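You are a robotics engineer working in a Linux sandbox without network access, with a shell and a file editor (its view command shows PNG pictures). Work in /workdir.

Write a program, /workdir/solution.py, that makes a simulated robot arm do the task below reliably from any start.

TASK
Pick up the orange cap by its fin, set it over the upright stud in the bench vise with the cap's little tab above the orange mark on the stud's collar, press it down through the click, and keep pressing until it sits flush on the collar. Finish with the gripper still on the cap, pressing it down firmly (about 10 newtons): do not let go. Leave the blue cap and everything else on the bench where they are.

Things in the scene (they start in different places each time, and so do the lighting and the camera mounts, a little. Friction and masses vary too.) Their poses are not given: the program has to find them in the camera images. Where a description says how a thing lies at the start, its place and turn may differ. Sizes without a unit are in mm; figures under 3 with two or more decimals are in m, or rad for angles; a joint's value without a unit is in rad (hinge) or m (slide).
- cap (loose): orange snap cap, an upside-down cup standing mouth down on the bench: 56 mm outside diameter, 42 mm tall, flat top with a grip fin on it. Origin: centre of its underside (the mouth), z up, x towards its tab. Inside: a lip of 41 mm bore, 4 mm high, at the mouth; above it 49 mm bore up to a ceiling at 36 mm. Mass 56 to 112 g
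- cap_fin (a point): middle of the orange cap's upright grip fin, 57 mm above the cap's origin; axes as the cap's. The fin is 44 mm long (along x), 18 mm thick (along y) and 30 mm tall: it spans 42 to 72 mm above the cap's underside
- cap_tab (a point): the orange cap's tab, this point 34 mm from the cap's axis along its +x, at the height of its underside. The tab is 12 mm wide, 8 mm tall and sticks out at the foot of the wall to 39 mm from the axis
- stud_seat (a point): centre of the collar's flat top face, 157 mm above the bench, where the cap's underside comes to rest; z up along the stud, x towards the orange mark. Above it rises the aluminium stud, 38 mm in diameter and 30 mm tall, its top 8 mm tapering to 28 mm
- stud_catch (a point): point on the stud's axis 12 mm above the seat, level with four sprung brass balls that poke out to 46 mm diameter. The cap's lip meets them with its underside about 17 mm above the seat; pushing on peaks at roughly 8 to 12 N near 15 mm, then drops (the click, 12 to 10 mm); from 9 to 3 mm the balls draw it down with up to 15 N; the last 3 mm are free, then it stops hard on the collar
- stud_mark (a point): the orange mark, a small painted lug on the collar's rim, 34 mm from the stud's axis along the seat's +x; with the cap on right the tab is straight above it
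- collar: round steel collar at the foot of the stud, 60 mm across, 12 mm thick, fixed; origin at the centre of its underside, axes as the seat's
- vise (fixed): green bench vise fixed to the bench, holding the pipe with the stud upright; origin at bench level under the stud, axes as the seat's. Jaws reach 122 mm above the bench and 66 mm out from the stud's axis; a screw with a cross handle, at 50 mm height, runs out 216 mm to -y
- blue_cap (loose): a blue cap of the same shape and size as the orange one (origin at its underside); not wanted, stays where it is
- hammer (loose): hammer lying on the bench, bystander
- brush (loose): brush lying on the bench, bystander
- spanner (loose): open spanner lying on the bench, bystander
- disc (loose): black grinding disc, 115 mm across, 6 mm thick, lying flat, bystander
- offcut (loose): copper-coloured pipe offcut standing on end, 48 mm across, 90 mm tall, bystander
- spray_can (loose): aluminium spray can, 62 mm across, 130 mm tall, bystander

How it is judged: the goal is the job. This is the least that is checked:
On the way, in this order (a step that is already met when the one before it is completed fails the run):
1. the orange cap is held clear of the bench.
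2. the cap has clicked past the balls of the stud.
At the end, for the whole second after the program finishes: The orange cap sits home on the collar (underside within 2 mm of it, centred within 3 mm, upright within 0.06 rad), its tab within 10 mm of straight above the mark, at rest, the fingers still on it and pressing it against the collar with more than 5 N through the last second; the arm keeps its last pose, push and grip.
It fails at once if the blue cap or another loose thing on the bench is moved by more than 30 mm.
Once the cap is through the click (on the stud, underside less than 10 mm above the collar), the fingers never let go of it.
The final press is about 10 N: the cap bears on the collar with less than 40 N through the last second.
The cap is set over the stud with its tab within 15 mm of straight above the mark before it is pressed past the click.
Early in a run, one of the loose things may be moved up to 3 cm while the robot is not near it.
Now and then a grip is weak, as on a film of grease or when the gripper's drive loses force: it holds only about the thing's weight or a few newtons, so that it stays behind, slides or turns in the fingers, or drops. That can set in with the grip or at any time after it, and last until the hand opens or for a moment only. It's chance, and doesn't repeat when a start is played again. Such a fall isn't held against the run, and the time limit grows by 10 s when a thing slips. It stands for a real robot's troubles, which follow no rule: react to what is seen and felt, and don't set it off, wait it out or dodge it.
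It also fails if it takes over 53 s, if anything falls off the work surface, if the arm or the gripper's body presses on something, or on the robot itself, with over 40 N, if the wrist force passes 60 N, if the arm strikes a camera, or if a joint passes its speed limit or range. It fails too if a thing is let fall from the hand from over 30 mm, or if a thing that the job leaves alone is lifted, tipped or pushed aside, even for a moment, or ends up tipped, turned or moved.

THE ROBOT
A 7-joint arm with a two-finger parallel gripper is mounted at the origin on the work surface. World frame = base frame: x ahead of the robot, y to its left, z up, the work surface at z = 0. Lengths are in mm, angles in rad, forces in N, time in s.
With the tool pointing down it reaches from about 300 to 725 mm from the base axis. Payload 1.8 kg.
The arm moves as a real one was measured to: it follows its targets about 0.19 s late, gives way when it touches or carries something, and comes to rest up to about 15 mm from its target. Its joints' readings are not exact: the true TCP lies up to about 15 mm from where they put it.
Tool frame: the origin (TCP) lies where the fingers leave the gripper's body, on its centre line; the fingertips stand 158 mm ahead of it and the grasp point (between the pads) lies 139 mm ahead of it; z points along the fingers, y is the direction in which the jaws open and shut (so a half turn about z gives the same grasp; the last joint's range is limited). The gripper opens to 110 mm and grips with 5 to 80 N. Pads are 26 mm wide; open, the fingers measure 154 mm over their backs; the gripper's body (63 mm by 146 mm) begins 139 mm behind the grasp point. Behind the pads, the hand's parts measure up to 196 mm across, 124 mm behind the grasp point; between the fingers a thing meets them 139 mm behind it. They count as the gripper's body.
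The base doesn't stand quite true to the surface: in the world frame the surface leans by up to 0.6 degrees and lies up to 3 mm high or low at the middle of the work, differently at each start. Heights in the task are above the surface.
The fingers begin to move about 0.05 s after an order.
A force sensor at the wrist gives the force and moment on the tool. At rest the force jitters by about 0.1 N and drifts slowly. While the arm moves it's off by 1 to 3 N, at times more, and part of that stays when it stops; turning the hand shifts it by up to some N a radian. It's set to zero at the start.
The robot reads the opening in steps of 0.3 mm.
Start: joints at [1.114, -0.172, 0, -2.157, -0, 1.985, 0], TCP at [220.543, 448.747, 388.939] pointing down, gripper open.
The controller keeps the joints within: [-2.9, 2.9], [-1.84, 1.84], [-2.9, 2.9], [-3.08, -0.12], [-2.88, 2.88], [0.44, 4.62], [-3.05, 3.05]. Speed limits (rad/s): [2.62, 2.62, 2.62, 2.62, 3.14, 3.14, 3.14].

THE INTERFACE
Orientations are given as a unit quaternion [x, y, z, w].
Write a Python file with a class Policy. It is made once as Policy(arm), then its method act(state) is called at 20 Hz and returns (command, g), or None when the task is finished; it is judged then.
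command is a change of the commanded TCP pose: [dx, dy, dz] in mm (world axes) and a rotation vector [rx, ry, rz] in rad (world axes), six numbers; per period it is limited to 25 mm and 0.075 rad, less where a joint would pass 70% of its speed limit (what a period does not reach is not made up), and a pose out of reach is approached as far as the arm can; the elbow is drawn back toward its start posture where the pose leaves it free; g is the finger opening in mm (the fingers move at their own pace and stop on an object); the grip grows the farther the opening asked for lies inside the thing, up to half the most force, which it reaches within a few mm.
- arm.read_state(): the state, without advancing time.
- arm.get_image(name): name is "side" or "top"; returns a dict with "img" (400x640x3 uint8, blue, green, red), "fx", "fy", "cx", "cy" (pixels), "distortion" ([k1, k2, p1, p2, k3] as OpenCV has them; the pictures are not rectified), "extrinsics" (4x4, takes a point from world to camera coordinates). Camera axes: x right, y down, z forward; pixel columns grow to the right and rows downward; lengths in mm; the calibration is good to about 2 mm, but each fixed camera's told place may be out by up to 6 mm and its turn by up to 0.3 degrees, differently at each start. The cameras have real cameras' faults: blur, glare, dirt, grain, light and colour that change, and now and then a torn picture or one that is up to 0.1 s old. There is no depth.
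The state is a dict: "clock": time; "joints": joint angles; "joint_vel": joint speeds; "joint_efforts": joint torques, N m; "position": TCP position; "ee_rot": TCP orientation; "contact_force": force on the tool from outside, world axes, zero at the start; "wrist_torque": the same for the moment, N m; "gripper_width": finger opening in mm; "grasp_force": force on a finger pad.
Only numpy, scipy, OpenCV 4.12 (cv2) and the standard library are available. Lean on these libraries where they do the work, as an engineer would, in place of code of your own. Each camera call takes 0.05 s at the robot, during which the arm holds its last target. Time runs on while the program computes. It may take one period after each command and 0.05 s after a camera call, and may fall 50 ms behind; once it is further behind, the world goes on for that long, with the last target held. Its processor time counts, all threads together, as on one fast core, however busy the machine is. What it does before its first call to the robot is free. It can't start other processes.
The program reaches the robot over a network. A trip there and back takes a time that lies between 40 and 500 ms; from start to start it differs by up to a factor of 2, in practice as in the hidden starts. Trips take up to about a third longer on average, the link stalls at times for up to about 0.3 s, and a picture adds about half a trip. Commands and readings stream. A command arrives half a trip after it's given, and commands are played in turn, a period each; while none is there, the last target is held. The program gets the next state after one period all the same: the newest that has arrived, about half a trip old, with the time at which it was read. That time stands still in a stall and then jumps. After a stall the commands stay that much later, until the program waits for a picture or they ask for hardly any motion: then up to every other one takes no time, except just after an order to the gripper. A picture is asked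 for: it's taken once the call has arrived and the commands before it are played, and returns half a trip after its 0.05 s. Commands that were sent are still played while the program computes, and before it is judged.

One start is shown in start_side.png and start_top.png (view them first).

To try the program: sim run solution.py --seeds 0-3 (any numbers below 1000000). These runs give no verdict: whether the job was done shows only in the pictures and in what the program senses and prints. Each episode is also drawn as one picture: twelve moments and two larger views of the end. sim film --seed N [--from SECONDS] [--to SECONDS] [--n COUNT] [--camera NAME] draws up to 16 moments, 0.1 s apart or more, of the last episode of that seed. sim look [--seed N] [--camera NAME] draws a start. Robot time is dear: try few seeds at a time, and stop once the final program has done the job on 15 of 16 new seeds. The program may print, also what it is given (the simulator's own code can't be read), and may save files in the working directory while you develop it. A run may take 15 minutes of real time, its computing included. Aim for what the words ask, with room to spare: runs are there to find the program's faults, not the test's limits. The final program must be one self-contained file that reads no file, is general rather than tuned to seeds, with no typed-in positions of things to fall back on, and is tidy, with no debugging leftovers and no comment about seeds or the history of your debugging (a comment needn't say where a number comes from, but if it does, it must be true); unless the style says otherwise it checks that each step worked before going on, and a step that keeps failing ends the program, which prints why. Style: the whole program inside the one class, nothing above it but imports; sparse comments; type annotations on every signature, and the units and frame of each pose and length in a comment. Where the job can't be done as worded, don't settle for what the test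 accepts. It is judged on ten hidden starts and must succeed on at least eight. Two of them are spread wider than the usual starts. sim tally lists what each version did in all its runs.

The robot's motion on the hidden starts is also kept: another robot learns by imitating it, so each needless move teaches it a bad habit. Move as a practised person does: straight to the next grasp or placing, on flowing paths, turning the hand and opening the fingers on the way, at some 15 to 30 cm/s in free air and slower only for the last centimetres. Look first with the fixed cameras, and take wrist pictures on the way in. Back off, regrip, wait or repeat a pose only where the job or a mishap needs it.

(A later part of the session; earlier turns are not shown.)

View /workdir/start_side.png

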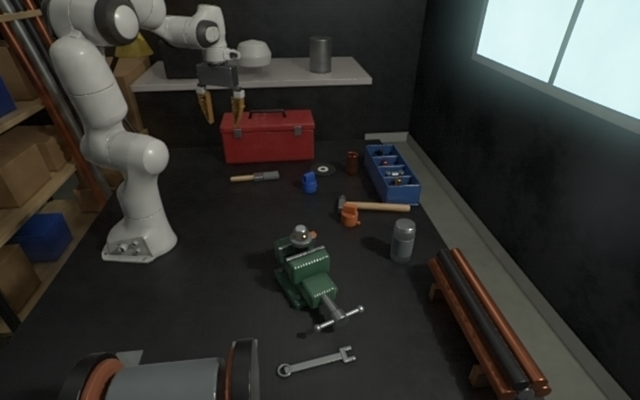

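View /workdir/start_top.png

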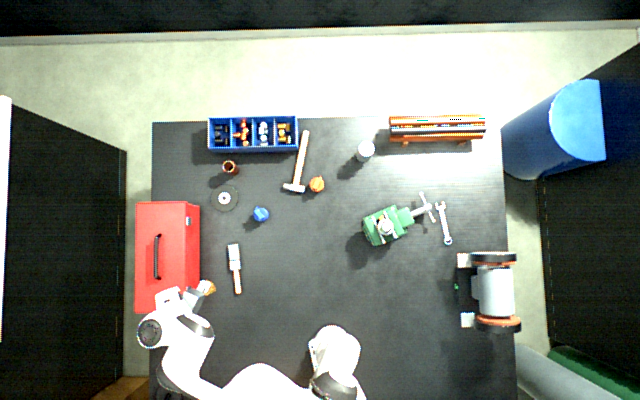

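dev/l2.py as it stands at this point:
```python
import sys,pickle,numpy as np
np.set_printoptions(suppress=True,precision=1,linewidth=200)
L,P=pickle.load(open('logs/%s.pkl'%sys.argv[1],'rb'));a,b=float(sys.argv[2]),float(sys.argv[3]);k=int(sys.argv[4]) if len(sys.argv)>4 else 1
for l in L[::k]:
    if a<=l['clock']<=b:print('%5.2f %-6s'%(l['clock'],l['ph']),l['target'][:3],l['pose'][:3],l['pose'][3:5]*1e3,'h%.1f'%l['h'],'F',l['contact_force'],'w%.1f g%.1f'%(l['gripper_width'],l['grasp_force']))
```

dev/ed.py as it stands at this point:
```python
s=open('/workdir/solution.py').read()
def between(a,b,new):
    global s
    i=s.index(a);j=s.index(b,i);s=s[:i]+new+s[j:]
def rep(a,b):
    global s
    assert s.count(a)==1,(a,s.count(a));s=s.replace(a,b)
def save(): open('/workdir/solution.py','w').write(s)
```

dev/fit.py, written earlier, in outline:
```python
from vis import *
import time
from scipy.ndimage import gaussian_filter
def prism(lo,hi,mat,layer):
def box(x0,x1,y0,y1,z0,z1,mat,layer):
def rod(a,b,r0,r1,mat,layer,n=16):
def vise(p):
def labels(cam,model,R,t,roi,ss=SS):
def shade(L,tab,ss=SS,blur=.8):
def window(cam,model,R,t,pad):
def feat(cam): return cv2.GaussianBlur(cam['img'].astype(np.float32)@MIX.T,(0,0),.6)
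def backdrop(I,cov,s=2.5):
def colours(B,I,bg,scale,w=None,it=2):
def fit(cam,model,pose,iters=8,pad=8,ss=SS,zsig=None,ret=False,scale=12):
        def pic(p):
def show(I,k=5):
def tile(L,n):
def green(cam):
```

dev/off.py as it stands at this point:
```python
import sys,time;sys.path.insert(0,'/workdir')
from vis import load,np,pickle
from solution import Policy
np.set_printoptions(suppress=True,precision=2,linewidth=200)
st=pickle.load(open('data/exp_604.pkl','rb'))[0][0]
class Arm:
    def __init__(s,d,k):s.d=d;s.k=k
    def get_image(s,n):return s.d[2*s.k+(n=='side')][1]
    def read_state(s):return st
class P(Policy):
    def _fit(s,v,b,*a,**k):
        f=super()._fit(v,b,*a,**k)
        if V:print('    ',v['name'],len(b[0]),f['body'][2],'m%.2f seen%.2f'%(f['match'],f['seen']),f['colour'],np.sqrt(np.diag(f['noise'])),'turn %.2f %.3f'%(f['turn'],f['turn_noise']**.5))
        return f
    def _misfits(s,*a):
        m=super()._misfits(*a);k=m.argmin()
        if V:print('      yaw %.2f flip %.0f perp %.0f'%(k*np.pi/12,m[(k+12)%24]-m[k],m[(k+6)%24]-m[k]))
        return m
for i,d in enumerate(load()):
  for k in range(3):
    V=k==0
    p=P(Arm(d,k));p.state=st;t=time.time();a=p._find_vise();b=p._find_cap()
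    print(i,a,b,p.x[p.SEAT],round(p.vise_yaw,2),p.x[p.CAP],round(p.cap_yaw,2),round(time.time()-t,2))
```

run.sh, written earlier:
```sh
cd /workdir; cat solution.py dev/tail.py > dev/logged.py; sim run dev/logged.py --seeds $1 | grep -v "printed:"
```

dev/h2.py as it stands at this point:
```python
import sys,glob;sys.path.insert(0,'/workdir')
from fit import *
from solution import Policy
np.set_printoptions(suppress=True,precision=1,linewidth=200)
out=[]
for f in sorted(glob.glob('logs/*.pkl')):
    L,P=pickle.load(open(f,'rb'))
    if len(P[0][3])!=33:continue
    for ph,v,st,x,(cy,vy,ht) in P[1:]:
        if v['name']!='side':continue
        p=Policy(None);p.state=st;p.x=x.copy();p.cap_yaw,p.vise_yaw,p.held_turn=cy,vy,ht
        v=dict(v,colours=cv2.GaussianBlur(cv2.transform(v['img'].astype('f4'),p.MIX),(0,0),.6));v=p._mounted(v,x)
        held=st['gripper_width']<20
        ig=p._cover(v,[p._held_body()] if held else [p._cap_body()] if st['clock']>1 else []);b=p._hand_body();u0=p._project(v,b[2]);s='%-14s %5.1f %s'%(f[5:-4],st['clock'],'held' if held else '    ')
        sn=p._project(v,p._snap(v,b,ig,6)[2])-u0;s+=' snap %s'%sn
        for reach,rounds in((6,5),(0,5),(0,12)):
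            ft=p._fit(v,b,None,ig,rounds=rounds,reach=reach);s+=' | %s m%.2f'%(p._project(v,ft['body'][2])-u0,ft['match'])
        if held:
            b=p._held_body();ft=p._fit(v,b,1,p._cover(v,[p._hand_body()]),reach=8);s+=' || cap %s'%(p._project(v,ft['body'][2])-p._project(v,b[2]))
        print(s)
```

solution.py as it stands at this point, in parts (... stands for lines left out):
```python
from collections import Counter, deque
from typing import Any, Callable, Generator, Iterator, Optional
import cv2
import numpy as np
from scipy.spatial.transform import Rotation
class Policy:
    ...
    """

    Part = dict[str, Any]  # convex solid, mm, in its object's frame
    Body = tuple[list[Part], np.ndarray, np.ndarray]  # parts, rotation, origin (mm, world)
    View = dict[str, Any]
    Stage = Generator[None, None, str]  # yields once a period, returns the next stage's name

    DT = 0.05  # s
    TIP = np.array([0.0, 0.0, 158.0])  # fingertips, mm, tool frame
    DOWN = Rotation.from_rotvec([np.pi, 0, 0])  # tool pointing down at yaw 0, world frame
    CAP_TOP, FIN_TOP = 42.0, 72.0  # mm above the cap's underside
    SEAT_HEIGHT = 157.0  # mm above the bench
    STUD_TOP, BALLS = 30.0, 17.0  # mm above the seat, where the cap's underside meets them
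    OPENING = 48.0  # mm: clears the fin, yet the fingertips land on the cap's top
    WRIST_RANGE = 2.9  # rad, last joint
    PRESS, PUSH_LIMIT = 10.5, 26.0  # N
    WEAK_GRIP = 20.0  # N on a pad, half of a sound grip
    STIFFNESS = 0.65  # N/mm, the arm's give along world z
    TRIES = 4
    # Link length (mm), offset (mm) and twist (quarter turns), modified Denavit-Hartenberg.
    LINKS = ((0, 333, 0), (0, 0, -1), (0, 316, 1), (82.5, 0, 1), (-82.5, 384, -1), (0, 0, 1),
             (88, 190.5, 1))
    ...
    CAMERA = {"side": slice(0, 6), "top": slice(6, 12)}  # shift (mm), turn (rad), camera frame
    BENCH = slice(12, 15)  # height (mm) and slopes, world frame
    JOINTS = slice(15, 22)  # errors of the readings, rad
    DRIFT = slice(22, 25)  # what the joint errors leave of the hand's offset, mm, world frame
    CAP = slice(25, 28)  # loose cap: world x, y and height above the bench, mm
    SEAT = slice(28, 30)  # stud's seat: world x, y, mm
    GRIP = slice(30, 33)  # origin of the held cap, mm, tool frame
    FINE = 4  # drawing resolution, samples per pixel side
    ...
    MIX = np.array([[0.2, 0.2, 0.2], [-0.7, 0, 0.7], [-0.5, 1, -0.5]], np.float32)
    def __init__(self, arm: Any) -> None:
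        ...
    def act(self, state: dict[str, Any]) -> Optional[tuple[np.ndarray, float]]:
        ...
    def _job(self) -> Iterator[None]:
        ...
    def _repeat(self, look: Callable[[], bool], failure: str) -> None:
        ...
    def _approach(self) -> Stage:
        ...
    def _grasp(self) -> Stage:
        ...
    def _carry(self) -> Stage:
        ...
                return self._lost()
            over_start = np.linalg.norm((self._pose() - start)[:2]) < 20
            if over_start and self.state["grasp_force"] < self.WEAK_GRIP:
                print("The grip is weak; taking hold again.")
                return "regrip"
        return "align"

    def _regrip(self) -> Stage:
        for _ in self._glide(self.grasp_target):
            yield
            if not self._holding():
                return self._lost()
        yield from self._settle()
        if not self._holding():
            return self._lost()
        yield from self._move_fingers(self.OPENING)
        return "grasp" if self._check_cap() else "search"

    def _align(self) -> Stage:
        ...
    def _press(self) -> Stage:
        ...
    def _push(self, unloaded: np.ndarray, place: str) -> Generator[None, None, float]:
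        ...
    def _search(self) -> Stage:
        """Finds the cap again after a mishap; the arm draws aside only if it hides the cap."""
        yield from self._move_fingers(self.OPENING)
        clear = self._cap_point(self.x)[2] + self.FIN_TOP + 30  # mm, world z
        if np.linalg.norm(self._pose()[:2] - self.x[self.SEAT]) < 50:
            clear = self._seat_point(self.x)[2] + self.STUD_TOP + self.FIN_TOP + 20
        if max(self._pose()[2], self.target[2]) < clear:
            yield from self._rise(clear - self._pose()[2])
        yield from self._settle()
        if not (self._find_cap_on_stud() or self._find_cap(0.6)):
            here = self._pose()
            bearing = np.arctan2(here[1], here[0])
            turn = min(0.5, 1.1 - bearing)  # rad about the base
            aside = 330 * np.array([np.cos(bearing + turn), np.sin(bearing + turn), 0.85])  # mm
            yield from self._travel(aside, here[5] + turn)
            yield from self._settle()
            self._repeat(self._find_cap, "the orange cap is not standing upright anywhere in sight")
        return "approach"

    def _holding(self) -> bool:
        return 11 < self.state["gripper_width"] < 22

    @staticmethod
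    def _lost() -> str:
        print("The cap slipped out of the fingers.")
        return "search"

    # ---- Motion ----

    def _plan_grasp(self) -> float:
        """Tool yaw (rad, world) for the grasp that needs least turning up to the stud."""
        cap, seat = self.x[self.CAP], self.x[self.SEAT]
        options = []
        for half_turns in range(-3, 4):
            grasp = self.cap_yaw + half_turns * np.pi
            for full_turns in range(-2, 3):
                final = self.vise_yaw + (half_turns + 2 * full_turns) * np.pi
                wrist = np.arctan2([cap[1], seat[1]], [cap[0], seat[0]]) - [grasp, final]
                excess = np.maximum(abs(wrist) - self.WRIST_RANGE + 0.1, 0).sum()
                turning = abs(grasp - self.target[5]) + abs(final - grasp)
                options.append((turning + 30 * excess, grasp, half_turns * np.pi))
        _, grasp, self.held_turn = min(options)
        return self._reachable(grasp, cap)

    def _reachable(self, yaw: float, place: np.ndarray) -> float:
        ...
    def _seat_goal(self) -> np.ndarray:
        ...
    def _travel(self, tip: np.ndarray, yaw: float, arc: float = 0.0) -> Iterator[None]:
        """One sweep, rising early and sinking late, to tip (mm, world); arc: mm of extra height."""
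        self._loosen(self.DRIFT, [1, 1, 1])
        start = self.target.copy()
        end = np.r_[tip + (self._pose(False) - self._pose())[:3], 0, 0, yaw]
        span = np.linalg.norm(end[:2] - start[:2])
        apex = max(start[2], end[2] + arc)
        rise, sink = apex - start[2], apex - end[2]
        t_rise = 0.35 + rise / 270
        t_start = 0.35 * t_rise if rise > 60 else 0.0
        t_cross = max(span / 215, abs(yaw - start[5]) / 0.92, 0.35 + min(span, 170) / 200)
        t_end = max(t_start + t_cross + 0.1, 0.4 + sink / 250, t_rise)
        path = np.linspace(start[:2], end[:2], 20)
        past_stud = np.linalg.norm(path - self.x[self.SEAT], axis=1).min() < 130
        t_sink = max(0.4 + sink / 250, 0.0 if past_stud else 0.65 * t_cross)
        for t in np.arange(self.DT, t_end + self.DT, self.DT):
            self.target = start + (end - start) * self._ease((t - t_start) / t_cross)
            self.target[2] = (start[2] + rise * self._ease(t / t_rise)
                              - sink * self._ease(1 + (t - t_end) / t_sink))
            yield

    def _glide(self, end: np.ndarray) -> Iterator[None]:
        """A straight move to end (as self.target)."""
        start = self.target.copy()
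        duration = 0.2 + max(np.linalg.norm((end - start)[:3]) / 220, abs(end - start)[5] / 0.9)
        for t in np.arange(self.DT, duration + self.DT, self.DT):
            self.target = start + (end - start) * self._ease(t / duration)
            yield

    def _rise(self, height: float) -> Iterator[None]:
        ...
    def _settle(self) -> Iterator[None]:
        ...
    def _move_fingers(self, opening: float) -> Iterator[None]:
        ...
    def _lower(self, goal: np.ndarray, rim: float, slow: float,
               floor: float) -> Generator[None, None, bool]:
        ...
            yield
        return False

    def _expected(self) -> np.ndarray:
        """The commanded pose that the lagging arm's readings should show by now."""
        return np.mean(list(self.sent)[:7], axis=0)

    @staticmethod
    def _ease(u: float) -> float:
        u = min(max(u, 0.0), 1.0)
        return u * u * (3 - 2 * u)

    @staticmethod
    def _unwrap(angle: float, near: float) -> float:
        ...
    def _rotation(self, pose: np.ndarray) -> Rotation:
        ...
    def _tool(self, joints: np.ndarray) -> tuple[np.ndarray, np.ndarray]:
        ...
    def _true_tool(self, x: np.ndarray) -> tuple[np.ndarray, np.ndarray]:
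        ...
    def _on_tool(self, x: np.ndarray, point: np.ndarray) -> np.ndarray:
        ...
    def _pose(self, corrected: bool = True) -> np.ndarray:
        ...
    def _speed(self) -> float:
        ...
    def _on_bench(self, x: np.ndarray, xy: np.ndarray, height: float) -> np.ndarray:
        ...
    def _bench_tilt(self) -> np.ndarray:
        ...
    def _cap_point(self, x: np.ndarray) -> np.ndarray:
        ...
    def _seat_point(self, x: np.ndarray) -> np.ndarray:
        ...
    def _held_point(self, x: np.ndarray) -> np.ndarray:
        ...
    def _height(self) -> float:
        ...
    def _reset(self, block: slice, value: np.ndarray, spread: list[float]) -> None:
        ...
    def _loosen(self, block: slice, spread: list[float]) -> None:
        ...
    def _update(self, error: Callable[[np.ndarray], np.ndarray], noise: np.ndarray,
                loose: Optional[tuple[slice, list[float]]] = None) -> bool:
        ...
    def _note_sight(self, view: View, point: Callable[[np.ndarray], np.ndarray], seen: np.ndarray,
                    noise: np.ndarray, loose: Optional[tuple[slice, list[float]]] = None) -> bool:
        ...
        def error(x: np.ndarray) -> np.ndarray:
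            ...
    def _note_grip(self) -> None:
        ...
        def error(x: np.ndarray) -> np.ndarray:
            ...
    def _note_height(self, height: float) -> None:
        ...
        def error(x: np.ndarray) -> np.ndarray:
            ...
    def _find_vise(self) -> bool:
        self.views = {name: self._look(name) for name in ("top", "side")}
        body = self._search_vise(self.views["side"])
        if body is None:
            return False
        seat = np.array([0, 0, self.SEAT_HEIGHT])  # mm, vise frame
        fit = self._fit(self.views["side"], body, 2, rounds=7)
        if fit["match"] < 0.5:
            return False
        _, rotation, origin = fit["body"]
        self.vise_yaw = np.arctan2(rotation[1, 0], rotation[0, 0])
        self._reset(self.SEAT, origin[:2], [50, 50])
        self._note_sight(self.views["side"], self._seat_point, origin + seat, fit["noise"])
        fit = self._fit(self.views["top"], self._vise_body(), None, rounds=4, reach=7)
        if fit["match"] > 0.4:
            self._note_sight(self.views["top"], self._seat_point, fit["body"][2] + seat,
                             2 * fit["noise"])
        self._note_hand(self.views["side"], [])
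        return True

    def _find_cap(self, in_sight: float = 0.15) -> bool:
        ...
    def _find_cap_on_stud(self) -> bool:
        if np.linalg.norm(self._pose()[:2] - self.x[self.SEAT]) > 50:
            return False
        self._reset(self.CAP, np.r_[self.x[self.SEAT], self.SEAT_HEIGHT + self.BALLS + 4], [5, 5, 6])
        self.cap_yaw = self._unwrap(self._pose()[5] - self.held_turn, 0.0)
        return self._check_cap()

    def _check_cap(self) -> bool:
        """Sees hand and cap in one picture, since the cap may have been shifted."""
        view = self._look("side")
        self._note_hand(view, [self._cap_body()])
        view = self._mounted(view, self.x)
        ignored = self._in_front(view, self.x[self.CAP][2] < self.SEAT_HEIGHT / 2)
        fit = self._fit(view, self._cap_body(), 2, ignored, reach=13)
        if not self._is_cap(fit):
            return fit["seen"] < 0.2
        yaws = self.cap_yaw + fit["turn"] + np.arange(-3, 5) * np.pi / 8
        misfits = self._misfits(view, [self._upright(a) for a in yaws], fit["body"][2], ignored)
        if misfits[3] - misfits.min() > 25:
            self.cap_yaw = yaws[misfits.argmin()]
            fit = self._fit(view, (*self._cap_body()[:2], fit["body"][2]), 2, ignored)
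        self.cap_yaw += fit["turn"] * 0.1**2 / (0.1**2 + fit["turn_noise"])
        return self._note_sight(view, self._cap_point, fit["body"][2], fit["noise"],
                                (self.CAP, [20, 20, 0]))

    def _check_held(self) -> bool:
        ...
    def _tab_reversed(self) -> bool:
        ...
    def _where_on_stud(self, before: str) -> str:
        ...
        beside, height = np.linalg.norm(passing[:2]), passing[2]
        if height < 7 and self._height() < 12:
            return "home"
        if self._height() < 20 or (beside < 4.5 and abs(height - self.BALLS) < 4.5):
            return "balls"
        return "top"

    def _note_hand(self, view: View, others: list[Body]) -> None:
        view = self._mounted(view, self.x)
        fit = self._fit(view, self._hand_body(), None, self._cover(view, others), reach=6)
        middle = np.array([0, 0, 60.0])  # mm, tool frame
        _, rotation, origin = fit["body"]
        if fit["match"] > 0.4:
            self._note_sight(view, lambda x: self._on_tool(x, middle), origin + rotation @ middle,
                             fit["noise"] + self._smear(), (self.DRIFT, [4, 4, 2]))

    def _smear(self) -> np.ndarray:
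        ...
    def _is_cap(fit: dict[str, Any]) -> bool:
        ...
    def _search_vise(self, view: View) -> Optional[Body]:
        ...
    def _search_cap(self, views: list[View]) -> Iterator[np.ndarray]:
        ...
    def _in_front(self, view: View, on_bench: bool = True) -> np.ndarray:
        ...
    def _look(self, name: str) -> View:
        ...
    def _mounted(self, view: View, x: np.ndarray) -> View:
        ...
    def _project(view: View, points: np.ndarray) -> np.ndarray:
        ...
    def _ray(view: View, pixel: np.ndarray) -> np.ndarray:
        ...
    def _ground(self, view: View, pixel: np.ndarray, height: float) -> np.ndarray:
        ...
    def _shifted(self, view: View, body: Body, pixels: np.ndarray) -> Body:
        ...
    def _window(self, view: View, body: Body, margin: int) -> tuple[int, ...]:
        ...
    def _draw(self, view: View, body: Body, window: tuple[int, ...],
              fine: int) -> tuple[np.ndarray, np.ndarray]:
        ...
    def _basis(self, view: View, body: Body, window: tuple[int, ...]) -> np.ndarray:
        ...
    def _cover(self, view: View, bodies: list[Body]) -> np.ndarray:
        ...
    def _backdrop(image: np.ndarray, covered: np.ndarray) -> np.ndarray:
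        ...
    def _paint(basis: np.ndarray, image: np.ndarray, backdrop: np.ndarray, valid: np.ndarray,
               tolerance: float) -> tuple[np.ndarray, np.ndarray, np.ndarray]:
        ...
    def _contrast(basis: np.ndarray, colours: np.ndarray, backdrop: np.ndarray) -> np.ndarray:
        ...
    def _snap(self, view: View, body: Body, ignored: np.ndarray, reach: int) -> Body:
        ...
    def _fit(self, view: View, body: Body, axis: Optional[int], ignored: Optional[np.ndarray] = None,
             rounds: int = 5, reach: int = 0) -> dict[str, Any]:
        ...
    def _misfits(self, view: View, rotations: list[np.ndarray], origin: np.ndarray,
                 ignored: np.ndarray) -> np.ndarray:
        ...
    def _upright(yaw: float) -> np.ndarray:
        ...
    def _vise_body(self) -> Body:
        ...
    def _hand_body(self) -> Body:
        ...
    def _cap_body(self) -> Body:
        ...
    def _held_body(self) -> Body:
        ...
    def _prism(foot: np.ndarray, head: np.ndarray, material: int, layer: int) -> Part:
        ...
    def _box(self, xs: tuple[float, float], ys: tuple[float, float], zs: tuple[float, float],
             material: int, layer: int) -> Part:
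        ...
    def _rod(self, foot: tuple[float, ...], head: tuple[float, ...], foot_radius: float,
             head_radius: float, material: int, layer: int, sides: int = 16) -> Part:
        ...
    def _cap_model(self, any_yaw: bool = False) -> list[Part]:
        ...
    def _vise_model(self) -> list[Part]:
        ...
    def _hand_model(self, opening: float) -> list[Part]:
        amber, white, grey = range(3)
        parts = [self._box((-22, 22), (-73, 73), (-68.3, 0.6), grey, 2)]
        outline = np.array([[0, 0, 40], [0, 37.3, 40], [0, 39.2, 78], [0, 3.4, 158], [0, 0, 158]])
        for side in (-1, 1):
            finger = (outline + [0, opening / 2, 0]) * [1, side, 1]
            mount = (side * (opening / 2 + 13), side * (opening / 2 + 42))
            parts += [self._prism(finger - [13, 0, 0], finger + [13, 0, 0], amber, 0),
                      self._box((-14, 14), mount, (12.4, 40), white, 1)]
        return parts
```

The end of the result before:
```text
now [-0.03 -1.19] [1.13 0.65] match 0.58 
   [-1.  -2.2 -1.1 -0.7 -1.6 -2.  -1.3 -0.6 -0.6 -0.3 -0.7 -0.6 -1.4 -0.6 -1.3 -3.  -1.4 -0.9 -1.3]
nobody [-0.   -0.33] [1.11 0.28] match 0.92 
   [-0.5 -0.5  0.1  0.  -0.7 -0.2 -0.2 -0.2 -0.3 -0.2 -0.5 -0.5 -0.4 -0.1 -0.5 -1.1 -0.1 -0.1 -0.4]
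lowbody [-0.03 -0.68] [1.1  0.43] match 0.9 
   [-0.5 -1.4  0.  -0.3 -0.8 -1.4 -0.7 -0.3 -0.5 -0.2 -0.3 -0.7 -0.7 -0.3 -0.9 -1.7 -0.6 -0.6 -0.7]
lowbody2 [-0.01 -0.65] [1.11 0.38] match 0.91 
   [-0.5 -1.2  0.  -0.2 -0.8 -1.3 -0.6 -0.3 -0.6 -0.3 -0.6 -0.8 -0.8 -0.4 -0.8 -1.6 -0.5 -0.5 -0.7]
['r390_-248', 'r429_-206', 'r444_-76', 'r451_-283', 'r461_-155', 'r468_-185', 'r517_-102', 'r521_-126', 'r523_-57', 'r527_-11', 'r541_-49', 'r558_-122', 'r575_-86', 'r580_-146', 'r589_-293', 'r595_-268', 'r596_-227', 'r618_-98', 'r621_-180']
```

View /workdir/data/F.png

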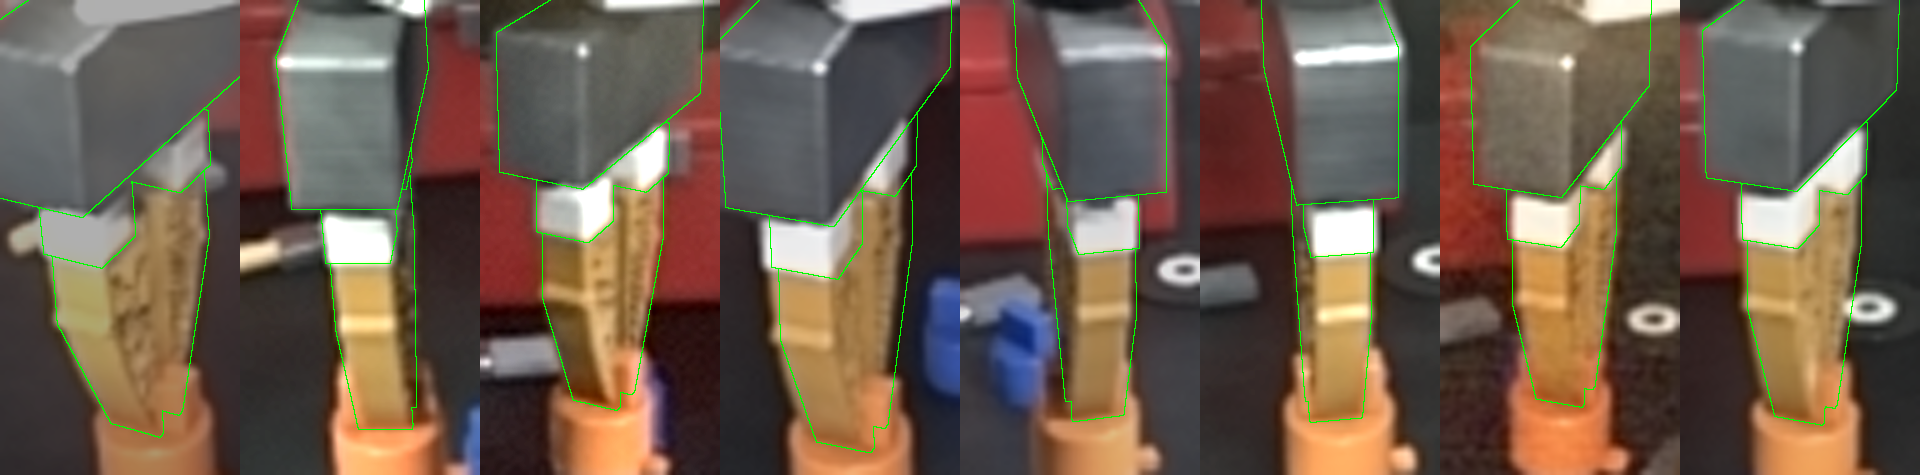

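```bash
cd /workdir; python3 dev/l2.py r618_-98 3.8 5.3 2; python3 - <<'E'
import pickle,glob,numpy as np
for f in sorted(glob.glob('/workdir/logs/*.pkl')):
    L,P=pickle.load(open(f,'rb'));q=np.array([l['joints'][6] for l in L]);n=np.array([np.arctan2(l['position'][1],l['position'][0])-l['pose'][5] for l in L]);i=abs(q).argmax();print(f[14:],'q7max %.2f nominal %.2f  dev %.2f %.2f'%(q[i],n[i],(q-n).min(),(q-n).max()))
E
cd dev; python3 - <<'E'
from ed import *
between("    def _note_hand(","        middle =",'''    def _note_hand(self, view: View, others: list[Body], reach: int = 2) -> None:
        """Fits the fingers only: the gripper's shiny body has no dependable outline."""
        view = self._mounted(view, self.x)
        parts, *pose = self._hand_body()
        ignored = self._cover(view, [(parts[:1], *pose), *others])
        fit = self._fit(view, (parts[1:], *pose), None, ignored, rounds=6, reach=reach)
''')
rep('self._note_hand(self.views["side"], [])','self._note_hand(self.views["side"], [], 6)')
rep('''        if fit["match"] > 0.4:
            self._note_sight(view, lambda''','''        if fit["match"] > 0.65:
            self._note_sight(view, lambda''')
rep("[[0, 0, 40], [0, 37.3, 40]","[[0, 0, 41], [0, 37.3, 41]")
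rep("(12.4, 40), white","(12.4, 41), white")
rep("for _ in self._glide(self.grasp_target):","for _ in self._glide(self.grasp_target + [0, 0, 8, 0, 0, 0]):")
rep('''    def _regrip(self) -> Stage:
''','''    def _regrip(self) -> Stage:
        """Sets the cap down and opens, the fingertips unloaded so that they don't drag it."""
''')
rep("""                excess = np.maximum(abs(wrist) - self.WRIST_RANGE + 0.1, 0).sum()
""","""                # Closing twists the cap into line, so a limit matters less at the grasp.
                excess = np.maximum(abs(wrist) - self.WRIST_RANGE, 0) @ [25, 60]
""")
rep("turning + 30 * excess","turning + excess")
rep("WRIST_RANGE = 2.9 ","WRIST_RANGE = 2.85 ")
between("        t_rise = 0.35","        path =",'''        t_rise = 0.45 + rise / 300
        t_start = 0.35 * t_rise if rise > 60 else 0.0
        t_cross = max(span / 280, abs(yaw - start[5]) / 1.35)
        t_cross += np.clip(t_cross, 0.35, self.RAMP)
        t_end = max(t_start + t_cross + 0.1, 0.45 + sink / 280, t_rise)
''')
rep("t_sink = max(0.4 + sink / 250,","t_sink = max(0.45 + sink / 280,")
rep("self._ease((t - t_start) / t_cross)","self._ease(t - t_start, t_cross)")
rep("self._ease(t / t_rise)","self._ease(t, t_rise)")
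rep("self._ease(1 + (t - t_end) / t_sink)","self._ease(t - t_end + t_sink, t_sink)")
rep("self._ease(t / duration)","self._ease(t, duration)")
rep("duration = 0.2 + max(np.linalg.norm((end - start)[:3]) / 220, abs(end - start)[5] / 0.9)","duration = 0.25 + max(np.linalg.norm((end - start)[:3]) / 200, abs(end - start)[5] / 0.8)")
between("    @staticmethod\n    def _ease","    @staticmethod\n    def _unwrap",'''    def _ease(self, t: float, duration: float) -> float:
        """Share of a move done at time t (s): an even pace between two even ramps."""
        ramp = min(self.RAMP, duration / 2)
        t = np.clip(t, 0, duration)
        start, stop = max(ramp - t, 0), max(t - duration + ramp, 0)
        return float((t - ramp / 2 + (start**2 - stop**2) / (2 * ramp)) / (duration - ramp))

''')
rep("    DT = 0.05  # s\n","    DT = 0.05  # s\n    RAMP = 0.55  # s to gather or lose speed\n")
rep('''            self._repeat(self._find_cap, "the orange cap is not standing upright anywhere in sight")
''','''            self._repeat(self._find_cap, "the orange cap is nowhere in sight")
        if self._toppled():
            raise RuntimeError("the cap has fallen on its side and cannot be taken by its fin")
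''')
rep('''    def _check_cap(self)''','''    def _toppled(self) -> bool:
        """Whether the cap on the bench matches better lying on its side than standing."""
        if self._on_stud():
            return False
        view = self._look("side")
        ignored = self._in_front(view)
        standing = self._fit(view, self._cap_body(), 2, ignored, reach=3)
        middle = self._cap_point(self.x) + [0, 0, 28]  # mm, world
        lying = Rotation.from_euler("yz", [[np.pi / 2, k * np.pi / 4] for k in range(8)]).as_matrix()
        matches = [self._fit(view, (self.cap_parts, r, middle - 28 * r[:, 2]), 0, ignored, 4, 4)["match"]
                   for r in lying]
        return standing["seen"] > 0.6 and max(matches) > standing["match"] + 0.005

    def _on_stud(self) -> bool:
        return self.x[self.CAP][2] > self.SEAT_HEIGHT / 2

    def _check_cap(self)''')
rep("self._in_front(view, self.x[self.CAP][2] < self.SEAT_HEIGHT / 2)","self._in_front(view, not self._on_stud())")
save()
E
cd ..; cat > dev/h5.py <<'E'
import sys,glob;sys.path.insert(0,'/workdir')
from fit import *
from solution import Policy
class A:
    def get_image(s,n):return s.v
    def read_state(s):return s.st
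class Q(Policy):
    def _fit(s,*a,**k):
        f=super()._fit(*a,**k);s.m.append(f['match']);return f
for f in sorted(glob.glob('logs/*.pkl')):
    L,P=pickle.load(open(f,'rb'))
    for ph,v,st,x,(cy,vy,ht) in P[2:]:
        if v['name']!='side' or st['gripper_width']<40:continue
        if len(x)==29:x=np.r_[x[:22],0,0,0,x[22:24],0,x[24:]]
        a=A();a.v=v;a.st=st;p=Q(a);p.m=[];p.state=st;p.x=x.copy();p.cap_yaw,p.vise_yaw,p.held_turn=cy,vy,ht
        ok=p._check_cap();h=p.m[0];p.m=[];r=p._toppled()
        if p.m:print(f,'%.1f hand %.2f'%(st['clock'],h),ok,r,'%.3f %.3f'%(p.m[0],max(p.m[1:])))
E
OMP_NUM_THREADS=1 python3 dev/h5.py; OMP_NUM_THREADS=1 python3 dev/off.py | grep "side 4"
```

```text
 3.86 lower  [610.9 235.5  81.1] [609.9 241.2  80.2] [-1.1  6.7] h82.2 F [0.6 0.3 0.1] w47.9 g0.0
 3.96 lower  [610.1 235.4  77.6] [609.5 237.2  75.8] [0.5 7.5] h77.9 F [ 0.  -0.  -0.6] w47.9 g0.0
 4.06 lower  [609.4 234.6  69.4] [608.9 236.9  73.1] [3.1 7.3] h75.1 F [ 0.1  0.2 -0.3] w47.9 g0.0
 4.15 lower  [609.  233.2  62.8] [608.2 238.3  71.2] [5.7 6.3] h73.3 F [-0.5  0.4  0.4] w47.9 g0.0
 4.26 lower  [608.7 231.4  58.4] [607.  240.   67.8] [9.1 3.9] h69.8 F [0.2 1.  0.6] w47.9 g0.0
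 4.36 lower  [609.  229.8  55.3] [605.1 240.   62.8] [10.7  2.8] h64.8 F [-0.4  0.7  0.4] w47.9 g0.0
 4.46 lower  [609.8 229.   52.8] [603.  238.2  57.5] [10.  3.] h59.5 F [ 0.1  0.6 -0.4] w47.9 g0.0
 4.55 lower  [610.9 228.7  50.3] [601.6 236.   53.8] [8.5 3.4] h55.8 F [-0.2  0.4  0.2] w47.9 g0.0
 4.66 lower  [611.9 229.   47.8] [601.  233.7  51. ] [7.  3.1] h53.1 F [-0.9  0.4  0.1] w47.9 g0.0
 4.75 lower  [612.7 229.2  45.3] [601.3 232.7  49.6] [6.3 2.1] h51.6 F [-0.2  0.3  0.1] w47.9 g0.0
 4.84 lower  [613.3 229.4  42.8] [602.  232.3  48.2] [6.  0.9] h50.2 F [0.1 0.2 0.4] w47.9 g0.0
 4.96 lower  [613.8 229.5  40.3] [602.5 232.5  45.7] [5.8 0.1] h47.7 F [0.2 0.5 0.5] w47.9 g0.0
 5.05        [613.8 229.5  46.5] [602.6 232.6  44.5] [ 5.7 -0.1] h46.5 F [-1.8 -0.3  6.7] w47.9 g3.0
 5.16        [613.8 229.5  46.5] [603.  233.2  44.6] [ 7.  -1.2] h46.6 F [-1.2  1.   5.8] w41.1 g2.9
 5.26        [613.8 229.5  46.5] [604.2 235.3  46.2] [ 9.3 -4.5] h48.2 F [1.2 0.9 0.3] w16.0 g40.3
r390_-248.pkl q7max 1.82 nominal 1.85  dev -0.04 0.12
r429_-206.pkl q7max 1.26 nominal 1.28  dev -0.02 0.13
r434_-193.pkl q7max 0.55 nominal 0.57  dev -0.03 0.10
r444_-76.pkl q7max 0.68 nominal 0.71  dev -0.04 0.06
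r451_-283.pkl q7max 1.00 nominal 1.04  dev -0.04 0.04
r461_-155.pkl q7max -0.45 nominal -0.47  dev -0.06 0.04
r468_-185.pkl q7max 2.74 nominal 2.73  dev -0.05 0.08
r517_-102.pkl q7max -1.84 nominal -1.81  dev -0.04 0.08
r521_-126.pkl q7max 0.46 nominal 0.47  dev -0.02 0.04
r523_-57.pkl q7max 1.16 nominal 1.18  dev -0.09 0.03
r527_-11.pkl q7max 0.96 nominal 0.98  dev -0.04 0.02
r541_-49.pkl q7max -0.55 nominal -0.56  dev -0.02 0.02
r558_-122.pkl q7max 2.48 nominal 2.52  dev -0.04 0.01
r575_-86.pkl q7max -2.28 nominal -2.24  dev -0.04 0.09
r580_-146.pkl q7max -2.22 nominal -2.19  dev -0.03 0.04
r589_-293.pkl q7max -0.74 nominal -0.71  dev -0.05 0.01
r595_-268.pkl q7max 2.30 nominal 2.30  dev -0.03 0.01
r596_-227.pkl q7max 0.28 nominal 0.27  dev -0.05 0.03
r601_-147.pkl q7max -1.01 nominal -0.95  dev -0.07 0.05
r618_-98.pkl q7max 2.86 nominal 2.89  dev -0.05 0.01
r621_-180.pkl q7max -2.88 nominal -2.91  dev -0.03 0.04
logs/r390_-248.pkl 4.3 hand 0.94 True False 0.983 0.972
logs/r390_-248.pkl 6.6 hand 0.93 True False 0.978 0.961
logs/r429_-206.pkl 2.9 hand 0.77 True False 0.976 0.955
logs/r434_-193.pkl 2.9 hand 0.96 True False 0.980 0.941
logs/r444_-76.pkl 3.9 hand 0.97 True False 0.975 0.948
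logs/r451_-283.pkl 3.2 hand 0.98 True False 0.961 0.944
logs/r461_-155.pkl 3.6 hand 0.85 True False 0.979 0.945
logs/r468_-185.pkl 3.9 hand 0.97 True False 0.975 0.960
logs/r517_-102.pkl 3.4 hand 0.97 True False 0.976 0.963
logs/r521_-126.pkl 2.7 hand 0.98 True False 0.983 0.953
logs/r523_-57.pkl 4.6 hand 0.96 True False 0.973 0.952
logs/r527_-11.pkl 3.2 hand 0.97 True False 0.969 0.954
logs/r541_-49.pkl 2.6 hand 0.95 True False 0.953 0.925
logs/r558_-122.pkl 4.6 hand 0.96 True False 0.975 0.957
logs/r575_-86.pkl 3.3 hand 0.90 True False 0.981 0.960
logs/r580_-146.pkl 3.0 hand 0.85 True False 0.975 0.949
logs/r589_-293.pkl 3.4 hand 0.97 True False 0.984 0.963
logs/r595_-268.pkl 4.5 hand 0.95 True False 0.965 0.958
logs/r595_-268.pkl 7.2 hand 0.96 True False 0.973 0.962
logs/r596_-227.pkl 2.6 hand 0.93 True False 0.979 0.957
logs/r601_-147.pkl 3.9 hand 0.97 True False 0.899 0.898
logs/r601_-147.pkl 7.8 hand 0.96 True True 0.813 0.896
logs/r601_-147.pkl 9.8 hand 0.96 True False 0.915 0.909
logs/r601_-147.pkl 12.5 hand 0.97 True True 0.896 0.906
logs/r601_-147.pkl 13.6 hand 0.97 True True 0.906 0.923
logs/r601_-147.pkl 17.0 hand 0.96 True False 0.900 0.900
logs/r601_-147.pkl 17.9 hand 0.96 True False 0.914 0.909
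logs/r601_-147.pkl 20.3 hand 0.96 True True 0.888 0.900
logs/r618_-98.pkl 3.2 hand 0.95 True False 0.980 0.953
logs/r621_-180.pkl 4.4 hand 0.97 True False 0.966 0.958
     side 4 [214.61 449.06 387.81] m0.96 seen0.99 [44.57 28.07  9.16] [0.26 0.27] turn 0.00 0.096
     side 4 [211.68 449.05 387.37] m0.91 seen0.99 [36.8  27.38  9.73] [0.27 0.31] turn 0.00 0.184
     side 4 [216.67 448.28 387.02] m0.96 seen0.99 [47.41 26.82  8.69] [0.26 0.27] turn 0.00 0.092
     side 4 [217.1  444.23 380.74] m0.96 seen1.00 [42.82 31.86  8.61] [0.26 0.27] turn 0.00 0.093
     side 4 [209.55 451.83 391.09] m0.71 seen0.97 [34.24 24.08  6.41] [0.35 0.48] turn 0.00 0.411
     side 4 [207.65 447.85 385.62] m0.96 seen0.99 [39.44 28.46  8.31] [0.26 0.27] turn 0.00 0.100
     side 4 [215.7  445.29 382.25] m0.93 seen1.00 [21.75 13.81  5.32] [0.26 0.28] turn 0.00 0.117
     side 4 [208.63 448.25 385.47] m0.96 seen0.99 [46.26 30.13 12.05] [0.26 0.27] turn 0.00 0.099
     side 4 [213.95 446.72 384.37] m0.95 seen0.99 [41.15 23.21  9.62] [0.26 0.27] turn 0.00 0.102
     side 4 [211.39 449.   387.31] m0.94 seen0.99 [39.09 25.75  6.43] [0.26 0.29] turn 0.00 0.137
     side 4 [212.29 451.33 391.03] m0.96 seen0.97 [34.07 21.95  6.83] [0.26 0.27] turn 0.00 0.089
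     side 4 [213.93 450.22 389.45] m0.78 seen0.98 [27.15 18.3   8.65] [0.31 0.41] turn 0.00 0.326
     side 4 [210.49 449.95 388.9 ] m0.96 seen0.98 [50.13 34.35 16.7 ] [0.26 0.28] turn 0.00 0.131
     side 4 [206.74 447.85 384.14] m0.75 seen1.00 [11.55 16.08  7.04] [0.29 0.36] turn 0.00 0.253
```

```bash
cd /workdir/dev; python3 - <<'E'
from ed import *
between("        lying = Rotation","    def _on_stud",'''        if standing["seen"] < 0.6 or standing["match"] > 0.93:
            return False
        lying = Rotation.from_euler("yz", [[np.pi / 2, k * np.pi / 4] for k in range(8)])
        bodies = [(self.cap_parts, r, middle - 28 * r[:, 2]) for r in lying.as_matrix()]
        best = max(self._fit(view, body, 0, ignored, reach=4)["match"] for body in bodies)
        return best > standing["match"] - 0.01

''')
rep('''        middle = self._cap_point(self.x) + [0, 0, 28]  # mm, world
        if standing["seen"] < 0.6 or standing["match"] > 0.93:
            return False
''','''        if standing["seen"] < 0.6 or standing["match"] > 0.93:
            return False
        middle = self._cap_point(self.x) + [0, 0, 28]  # mm, world
''')
rep('"""Whether the cap on the bench matches better lying on its side than standing."""','"""Whether the cap on the bench matches poorly upright, and as well on its side."""')
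save()
E
cd ..; awk 'length>100{print FILENAME":"FNR": "$0}' solution.py; wc -l solution.py; sh dev/run.sh 30-37 | grep -v drawn
```

```text
solution.py:562:         self._reset(self.CAP, np.r_[self.x[self.SEAT], self.SEAT_HEIGHT + self.BALLS + 4], [5, 5, 6])
solution.py:667:         mask = cv2.morphologyEx((greenness > 0.1).astype(np.uint8), cv2.MORPH_CLOSE, np.ones((5, 5)))
solution.py:682:             scores = cv2.matchTemplate(padded[v0:v1 + 30, u0:u1 + 30], table[labels, 0], cv2.TM_CCORR)
solution.py:721:         view["matrix"] = np.array([[view["fx"], 0, view["cx"]], [0, view["fy"], view["cy"]], [0, 0, 1]])
solution.py:743:         flat = cv2.undistortPoints(pixel.reshape(1, 1, 2), view["matrix"], np.asarray(view["distortion"]))
solution.py:816:             colours = np.linalg.solve(weighted @ design + ridge, weighted @ wanted).astype(np.float32)
solution.py:842:     def _fit(self, view: View, body: Body, axis: Optional[int], ignored: Optional[np.ndarray] = None,
solution.py:871:                 body, turn = (body[0], body[1] @ cv2.Rodrigues(angle * spin)[0], body[2]), turn + angle
solution.py:897:             shift = np.linalg.solve(weighted @ slope.T + 20 * np.eye(2), weighted @ residuals.ravel())
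solution.py:931:         normals *= (np.sign(((centres - middle) * normals).sum(1)) / np.linalg.norm(normals, axis=1))[:, None]
solution.py:937:         plan = np.array([[xs[0], ys[0], 0], [xs[1], ys[0], 0], [xs[1], ys[1], 0], [xs[0], ys[1], 0]])
981 solution.py
seed 30: ran (14.38 s, 0.33 s of it while the program computed)
  peaks (forces smoothed over 0.04 s; joint_speed as a share of its limit): {'wrist_N': 23.21, 'joint_speed': 0.38}
     0.27 cap True [494.6  26.   -0. ] 2.13 seat [ 603.2 -200. ] 0.10
     3.44 check_cap True hand m0.91 d[-3.7  0.6 -1.9] v11 cap d [ 5.  -1.3 -0. ] m0.97 seen1.00 turn 0.01
     5.04 lower True [ 4.5 -0.5 -0.4 -3.7  2.4  2.2]
     5.54 grip: tip-cap [ 8.2  0.8 41.8] grip [  4.  -0. 200.] w 16.0 f 41.2
     8.88 check_held True hand m0.97 d[1.5 3.  0.9] v4 rel [-3.2 -3.9 47.7] -> [-3.6  2.8 48.6] grip [ -0.9  -0.2 199.9] m0.96 seen0.58 pitch 0.05+-0.02
     8.88 tab margin 55
    10.68 lower False [-0.3 -0.5 21.4  6.   3.  -2.4]
    12.92 push 11.29245892046604 dF [-3.6  0.4 11.1]
    13.06 check_held True hand m0.96 d[0.3 0.3 0.1] v1 rel [-0.5 -0.9  2.6] -> [ 0.1 -0.9  2.7] grip [ -0.7  -0.2 199.9] m0.96 seen0.58 pitch 0.02+-0.02
    The cap is home and pressed.
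    13.06 END h 2.7 F [-3.   0.4 10.4] tilt [ -3.1 -13. ] yawerr 0.00 lat [ 0.1 -0.9] dq [ 4.1 -0.5  3.9 -4.9  1.6 -4.2  0. ] r603_-200
seed 31: ran (14.25 s, 0.31 s of it while the program computed)
  peaks (forces smoothed over 0.04 s; joint_speed as a share of its limit): {'wrist_N': 20.96, 'joint_speed': 0.37}
     0.22 cap True [661.  157.8   0. ] 2.25 seat [ 512.5 -185.3] -0.02
     3.67 check_cap True hand m0.97 d[ 0.1 -0.4 -0.2] v6 cap d [-15.1   7.8   0. ] m0.98 seen0.96 turn -0.05
     5.11 lower True [-1.8 -0.5  3.7  0.1  0.8  0.5]
     5.42 grip: tip-cap [ 0.3  0.4 45.6] grip [ -3.5  -0.  200.1] w 16.0 f 40.5
     8.47 check_held True hand m0.97 d[-0.5  0.8  0.8] v14 rel [ 3.   1.3 50.7] -> [ 0.   5.6 51. ] grip [ -6.3  -0.1 200. ] m0.97 seen0.64 pitch 0.03+-0.01
     8.47 tab margin 105
    10.00 lower False [-0.7  0.7 21.4  0.7 -1.9 -0.2]
    12.59 push 10.275279925446306 dF [-1.8  1.8 10.1]
    12.93 check_held True hand m0.97 d[0.  0.1 0.2] v1 rel [ 0.1  0.5 -0.7] -> [ 0.6 -0.1 -0.4] grip [ -5.9   0.  200.1] m0.96 seen0.66 pitch 0.01+-0.02
    The cap is home and pressed.
    12.93 END h -0.4 F [-2.   0.5  9.1] tilt [-10.5 -23.8] yawerr 0.00 lat [ 0.6 -0.1] dq [ 3.1  3.8  4.2 -4.   1.7 -2.9 -0. ] r512_-185
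seed 32: ran (12.82 s, 0.31 s of it while the program computed)
  peaks (forces smoothed over 0.04 s; joint_speed as a share of its limit): {'wrist_N': 17.69, 'joint_speed': 0.32}
     0.22 cap True [449.2 229.1  -0. ] -0.89 seat [ 537.  -214.1] -0.18
     3.00 check_cap True hand m0.96 d[-0.8 -0.   0. ] v7 cap d [ 0.1 -0.6 -0. ] m0.98 seen0.98 turn -0.03
     3.94 lower True [-1.1 -1.   5.2 -4.1  4.2  3. ]
     4.24 grip: tip-cap [ 2.1  1.2 47.6] grip [  5.4   0.  200.2] w 16.0 f 40.3
     7.48 check_held True hand m0.93 d[0.2 0.6 0.1] v3 rel [ 0.9 -1.4 49.5] -> [ 1.9  0.7 48.5] grip [  5.1  -0.  200.2] m0.97 seen0.66 pitch 0.00+-0.01
     7.48 tab margin 155
     8.82 lower False [ 0.5 -0.2 21.3  1.   6.2  0.4]
    11.23 push 10.65392327020778 dF [-2.9  1.4 10.5]
    11.51 check_held True hand m0.94 d[-0.3 -0.1 -0.2] v1 rel [1.7 1.1 2.5] -> [2.  0.1 2.6] grip [  5.8   0.1 200.2] m0.98 seen0.67 pitch -0.01+-0.01
    The cap is home and pressed.
    11.51 END h 2.6 F [-3.5  1.4  9.5] tilt [  4.  -15.8] yawerr -0.00 lat [2.  0.1] dq [ 4.6  2.   4.4 -1.5  1.6 -0.9  0. ] r537_-214
seed 33: ran (13.9 s, 0.28 s of it while the program computed)
  peaks (forces smoothed over 0.04 s; joint_speed as a share of its limit): {'wrist_N': 18.31, 'joint_speed': 0.24}
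     0.22 cap True [598.  267.2   0. ] 0.80 seat [ 574.4 -111.4] -0.25
     3.52 check_cap True hand m0.95 d[-1.  -0.9 -1.1] v5 cap d [ 2.3 16.7 -0. ] m0.97 seen0.92 turn 0.09
     5.07 lower True [ 3.   1.3  0.3 -0.7  0.1  3.8]
     5.36 grip: tip-cap [ 5.   0.9 42.5] grip [ -4.4  -0.  200. ] w 16.0 f 40.2
     8.32 check_held True hand m0.96 d[ 0.9 -1.1 -1.4] v16 rel [-2.3 -0.8 53.6] -> [ 0.7  1.9 51.1] grip [ -2.8  -0.2 199.8] m0.95 seen0.64 pitch 0.03+-0.02
     8.32 tab margin 104
     9.88 lower False [-0.8  0.3 21.1  0.7 -2.9  0. ]
    12.43 push 11.247849861271556 dF [-1.5  1.1 11.2]
    12.57 check_held True hand m0.95 d[0.  0.2 0.2] v0 rel [ 1.   0.1 -0.1] -> [ 1.  -0.5  0.1] grip [ -2.7  -0.1 200. ] m0.96 seen0.62 pitch 0.03+-0.02
    The cap is home and pressed.
    12.57 END h 0.1 F [-1.3  0.5  9.6] tilt [ -4.8 -23. ] yawerr -0.00 lat [ 1.  -0.5] dq [ 2.4  2.4  2.5 -2.4  0.6 -0.3  0. ] r574_-111
seed 34: ran (12.93 s, 0.32 s of it while the program computed)
  peaks (forces smoothed over 0.04 s; joint_speed as a share of its limit): {'wrist_N': 18.41, 'joint_speed': 0.55}
     0.29 cap True [473.2  64.8   0. ] -0.78 seat [ 537.8 -211.8] 0.43
     3.33 check_cap True hand m0.95 d[-1.3  0.2 -0. ] v11 cap d [ 0.  -1.1  0. ] m0.98 seen0.98 turn -0.02
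     4.57 lower True [ 0.6  0.2 -0.8 -3.6  4.9 -9.5]
     5.08 grip: tip-cap [ 3.1  1.1 41.3] grip [ -2.   0. 200.] w 16.0 f 40.2
     7.95 check_held True hand m0.76 d[0.7 1.4 0.1] v4 rel [-3.1 -3.7 47. ] -> [ 3.3  3.7 48. ] grip [  0.8  -0.2 199.8] m0.97 seen0.56 pitch -0.03+-0.02
     7.95 tab margin 96
     9.31 lower False [ 0.3  0.2 21.6  1.6  4.4  0.8]
    11.42 push 11.173497184455522 dF [-1.7  1.2 11.1]
    11.60 check_held True hand m0.78 d[ 0.  0. -0.] v1 rel [4.  0.3 0.3] -> [ 3.7 -0.4  0.3] grip [  0.3  -0.2 199.8] m0.96 seen0.57 pitch 0.00+-0.02
    The cap is home and pressed.
    11.60 END h 0.3 F [-1.7  1.  10.2] tilt [  0.6 -19.2] yawerr 0.00 lat [ 3.7 -0.4] dq [ 2.3  0.5  2.1 -4.1  2.1 -2.6  0. ] r537_-211
seed 35: ran (15.07 s, 0.3 s of it while the program computed)
  peaks (forces smoothed over 0.04 s; joint_speed as a share of its limit): {'wrist_N': 18.08, 'joint_speed': 0.39}
     0.20 cap True [497.5  91.2  -0. ] -1.72 seat [ 553.7 -163.6] 0.44
     3.16 check_cap True hand m0.95 d[-0.7 -1.2 -0.6] v15 cap d [20.5 -5.9 -0. ] m0.98 seen0.98 turn 0.00
     4.90 lower True [ 6.3  0.4  0.4 -3.3  2.8  1.5]
     5.35 grip: tip-cap [ 8.8  1.5 43.1] grip [ -4.1  -0.  200. ] w 16.0 f 41.0
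    10.07 check_held True hand m0.97 d[-0.   1.7  1.1] v2 rel [-3.2  5.7 48.7] -> [-2.8  9.5 48.8] grip [ -4.5   0.3 199.9] m0.98 seen0.54 pitch 0.03+-0.01
    10.07 tab margin 70
    11.42 lower False [ 0.8 -0.4 21.3  0.6  3.3 -0.4]
    13.61 push 11.181830712378439 dF [-1.3  0.7 11.1]
    13.74 check_held True hand m0.98 d[0.  0.1 0.1] v0 rel [ 0.9 -0.5 -0.3] -> [ 0.5 -0.1 -0.3] grip [ -4.2   0.3 199.9] m0.98 seen0.54 pitch 0.04+-0.02
    The cap is home and pressed.
    13.74 END h -0.3 F [-1.2  1.7 10.3] tilt [ -3.8 -13.5] yawerr -0.00 lat [ 0.5 -0.1] dq [ 2.6  2.7  2.5 -5.8  2.4 -4.9 -0.1] r553_-163
seed 36: ran (12.73 s, 0.26 s of it while the program computed)
  peaks (forces smoothed over 0.04 s; joint_speed as a share of its limit): {'wrist_N': 13.0, 'joint_speed': 0.45}
     0.22 cap True [588.  262.9   0. ] -1.48 seat [ 494.4 -124.7] -0.10
     3.41 check_cap True hand m0.95 d[ 0.2 -1.2 -0.9] v19 cap d [0.9 0.1 0. ] m0.98 seen1.00 turn 0.01
     4.51 lower True [ 1.4  1.2  2.1  0.4  4.1 -1.4]
     4.80 grip: tip-cap [ 3.8  3.1 44.2] grip [  5.3   0.  200.1] w 16.0 f 40.5
     8.01 check_held True hand m0.97 d[-0.7  1.5  1.2] v2 rel [ 1.3  1.9 51.1] -> [ 0.2  5.9 52.3] grip [  4.5  -0.  200.1] m0.98 seen0.65 pitch 0.00+-0.01
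     8.01 tab margin 120
     9.42 lower False [-0.6  0.  21.2 -6.4 -4.9  3.1]
    11.26 push 10.469753627653812 dF [-0.9  2.4 10.5]
    11.41 check_held True hand m0.97 d[-0.1  0.   0.1] v0 rel [ 2.5 -0.4  3. ] -> [ 2.  -1.   3.1] grip [  4.1   0.1 200.2] m0.97 seen0.65 pitch 0.02+-0.01
    The cap is home and pressed.
    11.41 END h 3.1 F [-1.6  2.1  9.1] tilt [-14.9 -22.7] yawerr 0.00 lat [ 2. -1.] dq [ 2.4  3.3  3.6 -3.1  1.4 -3.1 -0. ] r494_-124
seed 37: ran (12.16 s, 0.28 s of it while the program computed)
  peaks (forces smoothed over 0.04 s; joint_speed as a share of its limit): {'wrist_N': 20.09, 'joint_speed': 0.33}
     0.21 cap True [369.8 217.5  -0. ] 1.29 seat [ 670.  -132.3] 0.20
     2.52 check_cap True hand m0.95 d[-0.4 -0.3 -0.1] v6 cap d [ 0.4 -0.6 -0. ] m0.98 seen0.99 turn -0.02
     3.66 lower True [-0.1 -0.4  0.3 -3.4  2.   1.1]
     3.97 grip: tip-cap [ 2.6  1.  42.3] grip [ -2.  -0. 200.] w 16.0 f 40.2
     7.31 check_held True hand m0.79 d[-0.   0.8  0.7] v7 rel [ 1.4  3.  46.9] -> [ 3.6  5.2 48.4] grip [ -1.3   0.  200. ] m0.96 seen0.58 pitch 0.00+-0.02
     7.31 tab margin 83
     8.61 lower False [ 0.4 -3.8 21.  -3.8  9.3 -1.3]
    10.71 push 11.291612926604554 dF [-2.1 -1.2 11.1]
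    10.84 check_held True hand m0.77 d[-0.1  0.1  0.3] v0 rel [-0.1 -3.1  2.3] -> [ 0.9 -3.6  3. ] grip [ -0.2   0.1 200.1] m0.94 seen0.58 pitch -0.05+-0.03
    The cap is home and pressed.
    10.84 END h 3.0 F [-1.3 -0.2 10. ] tilt [ -9.  -17.2] yawerr 0.00 lat [ 0.9 -3.6] dq [ 3.4 -1.7  3.3 -2.6  0.1 -2.  -0. ] r670_-132
8 run
```

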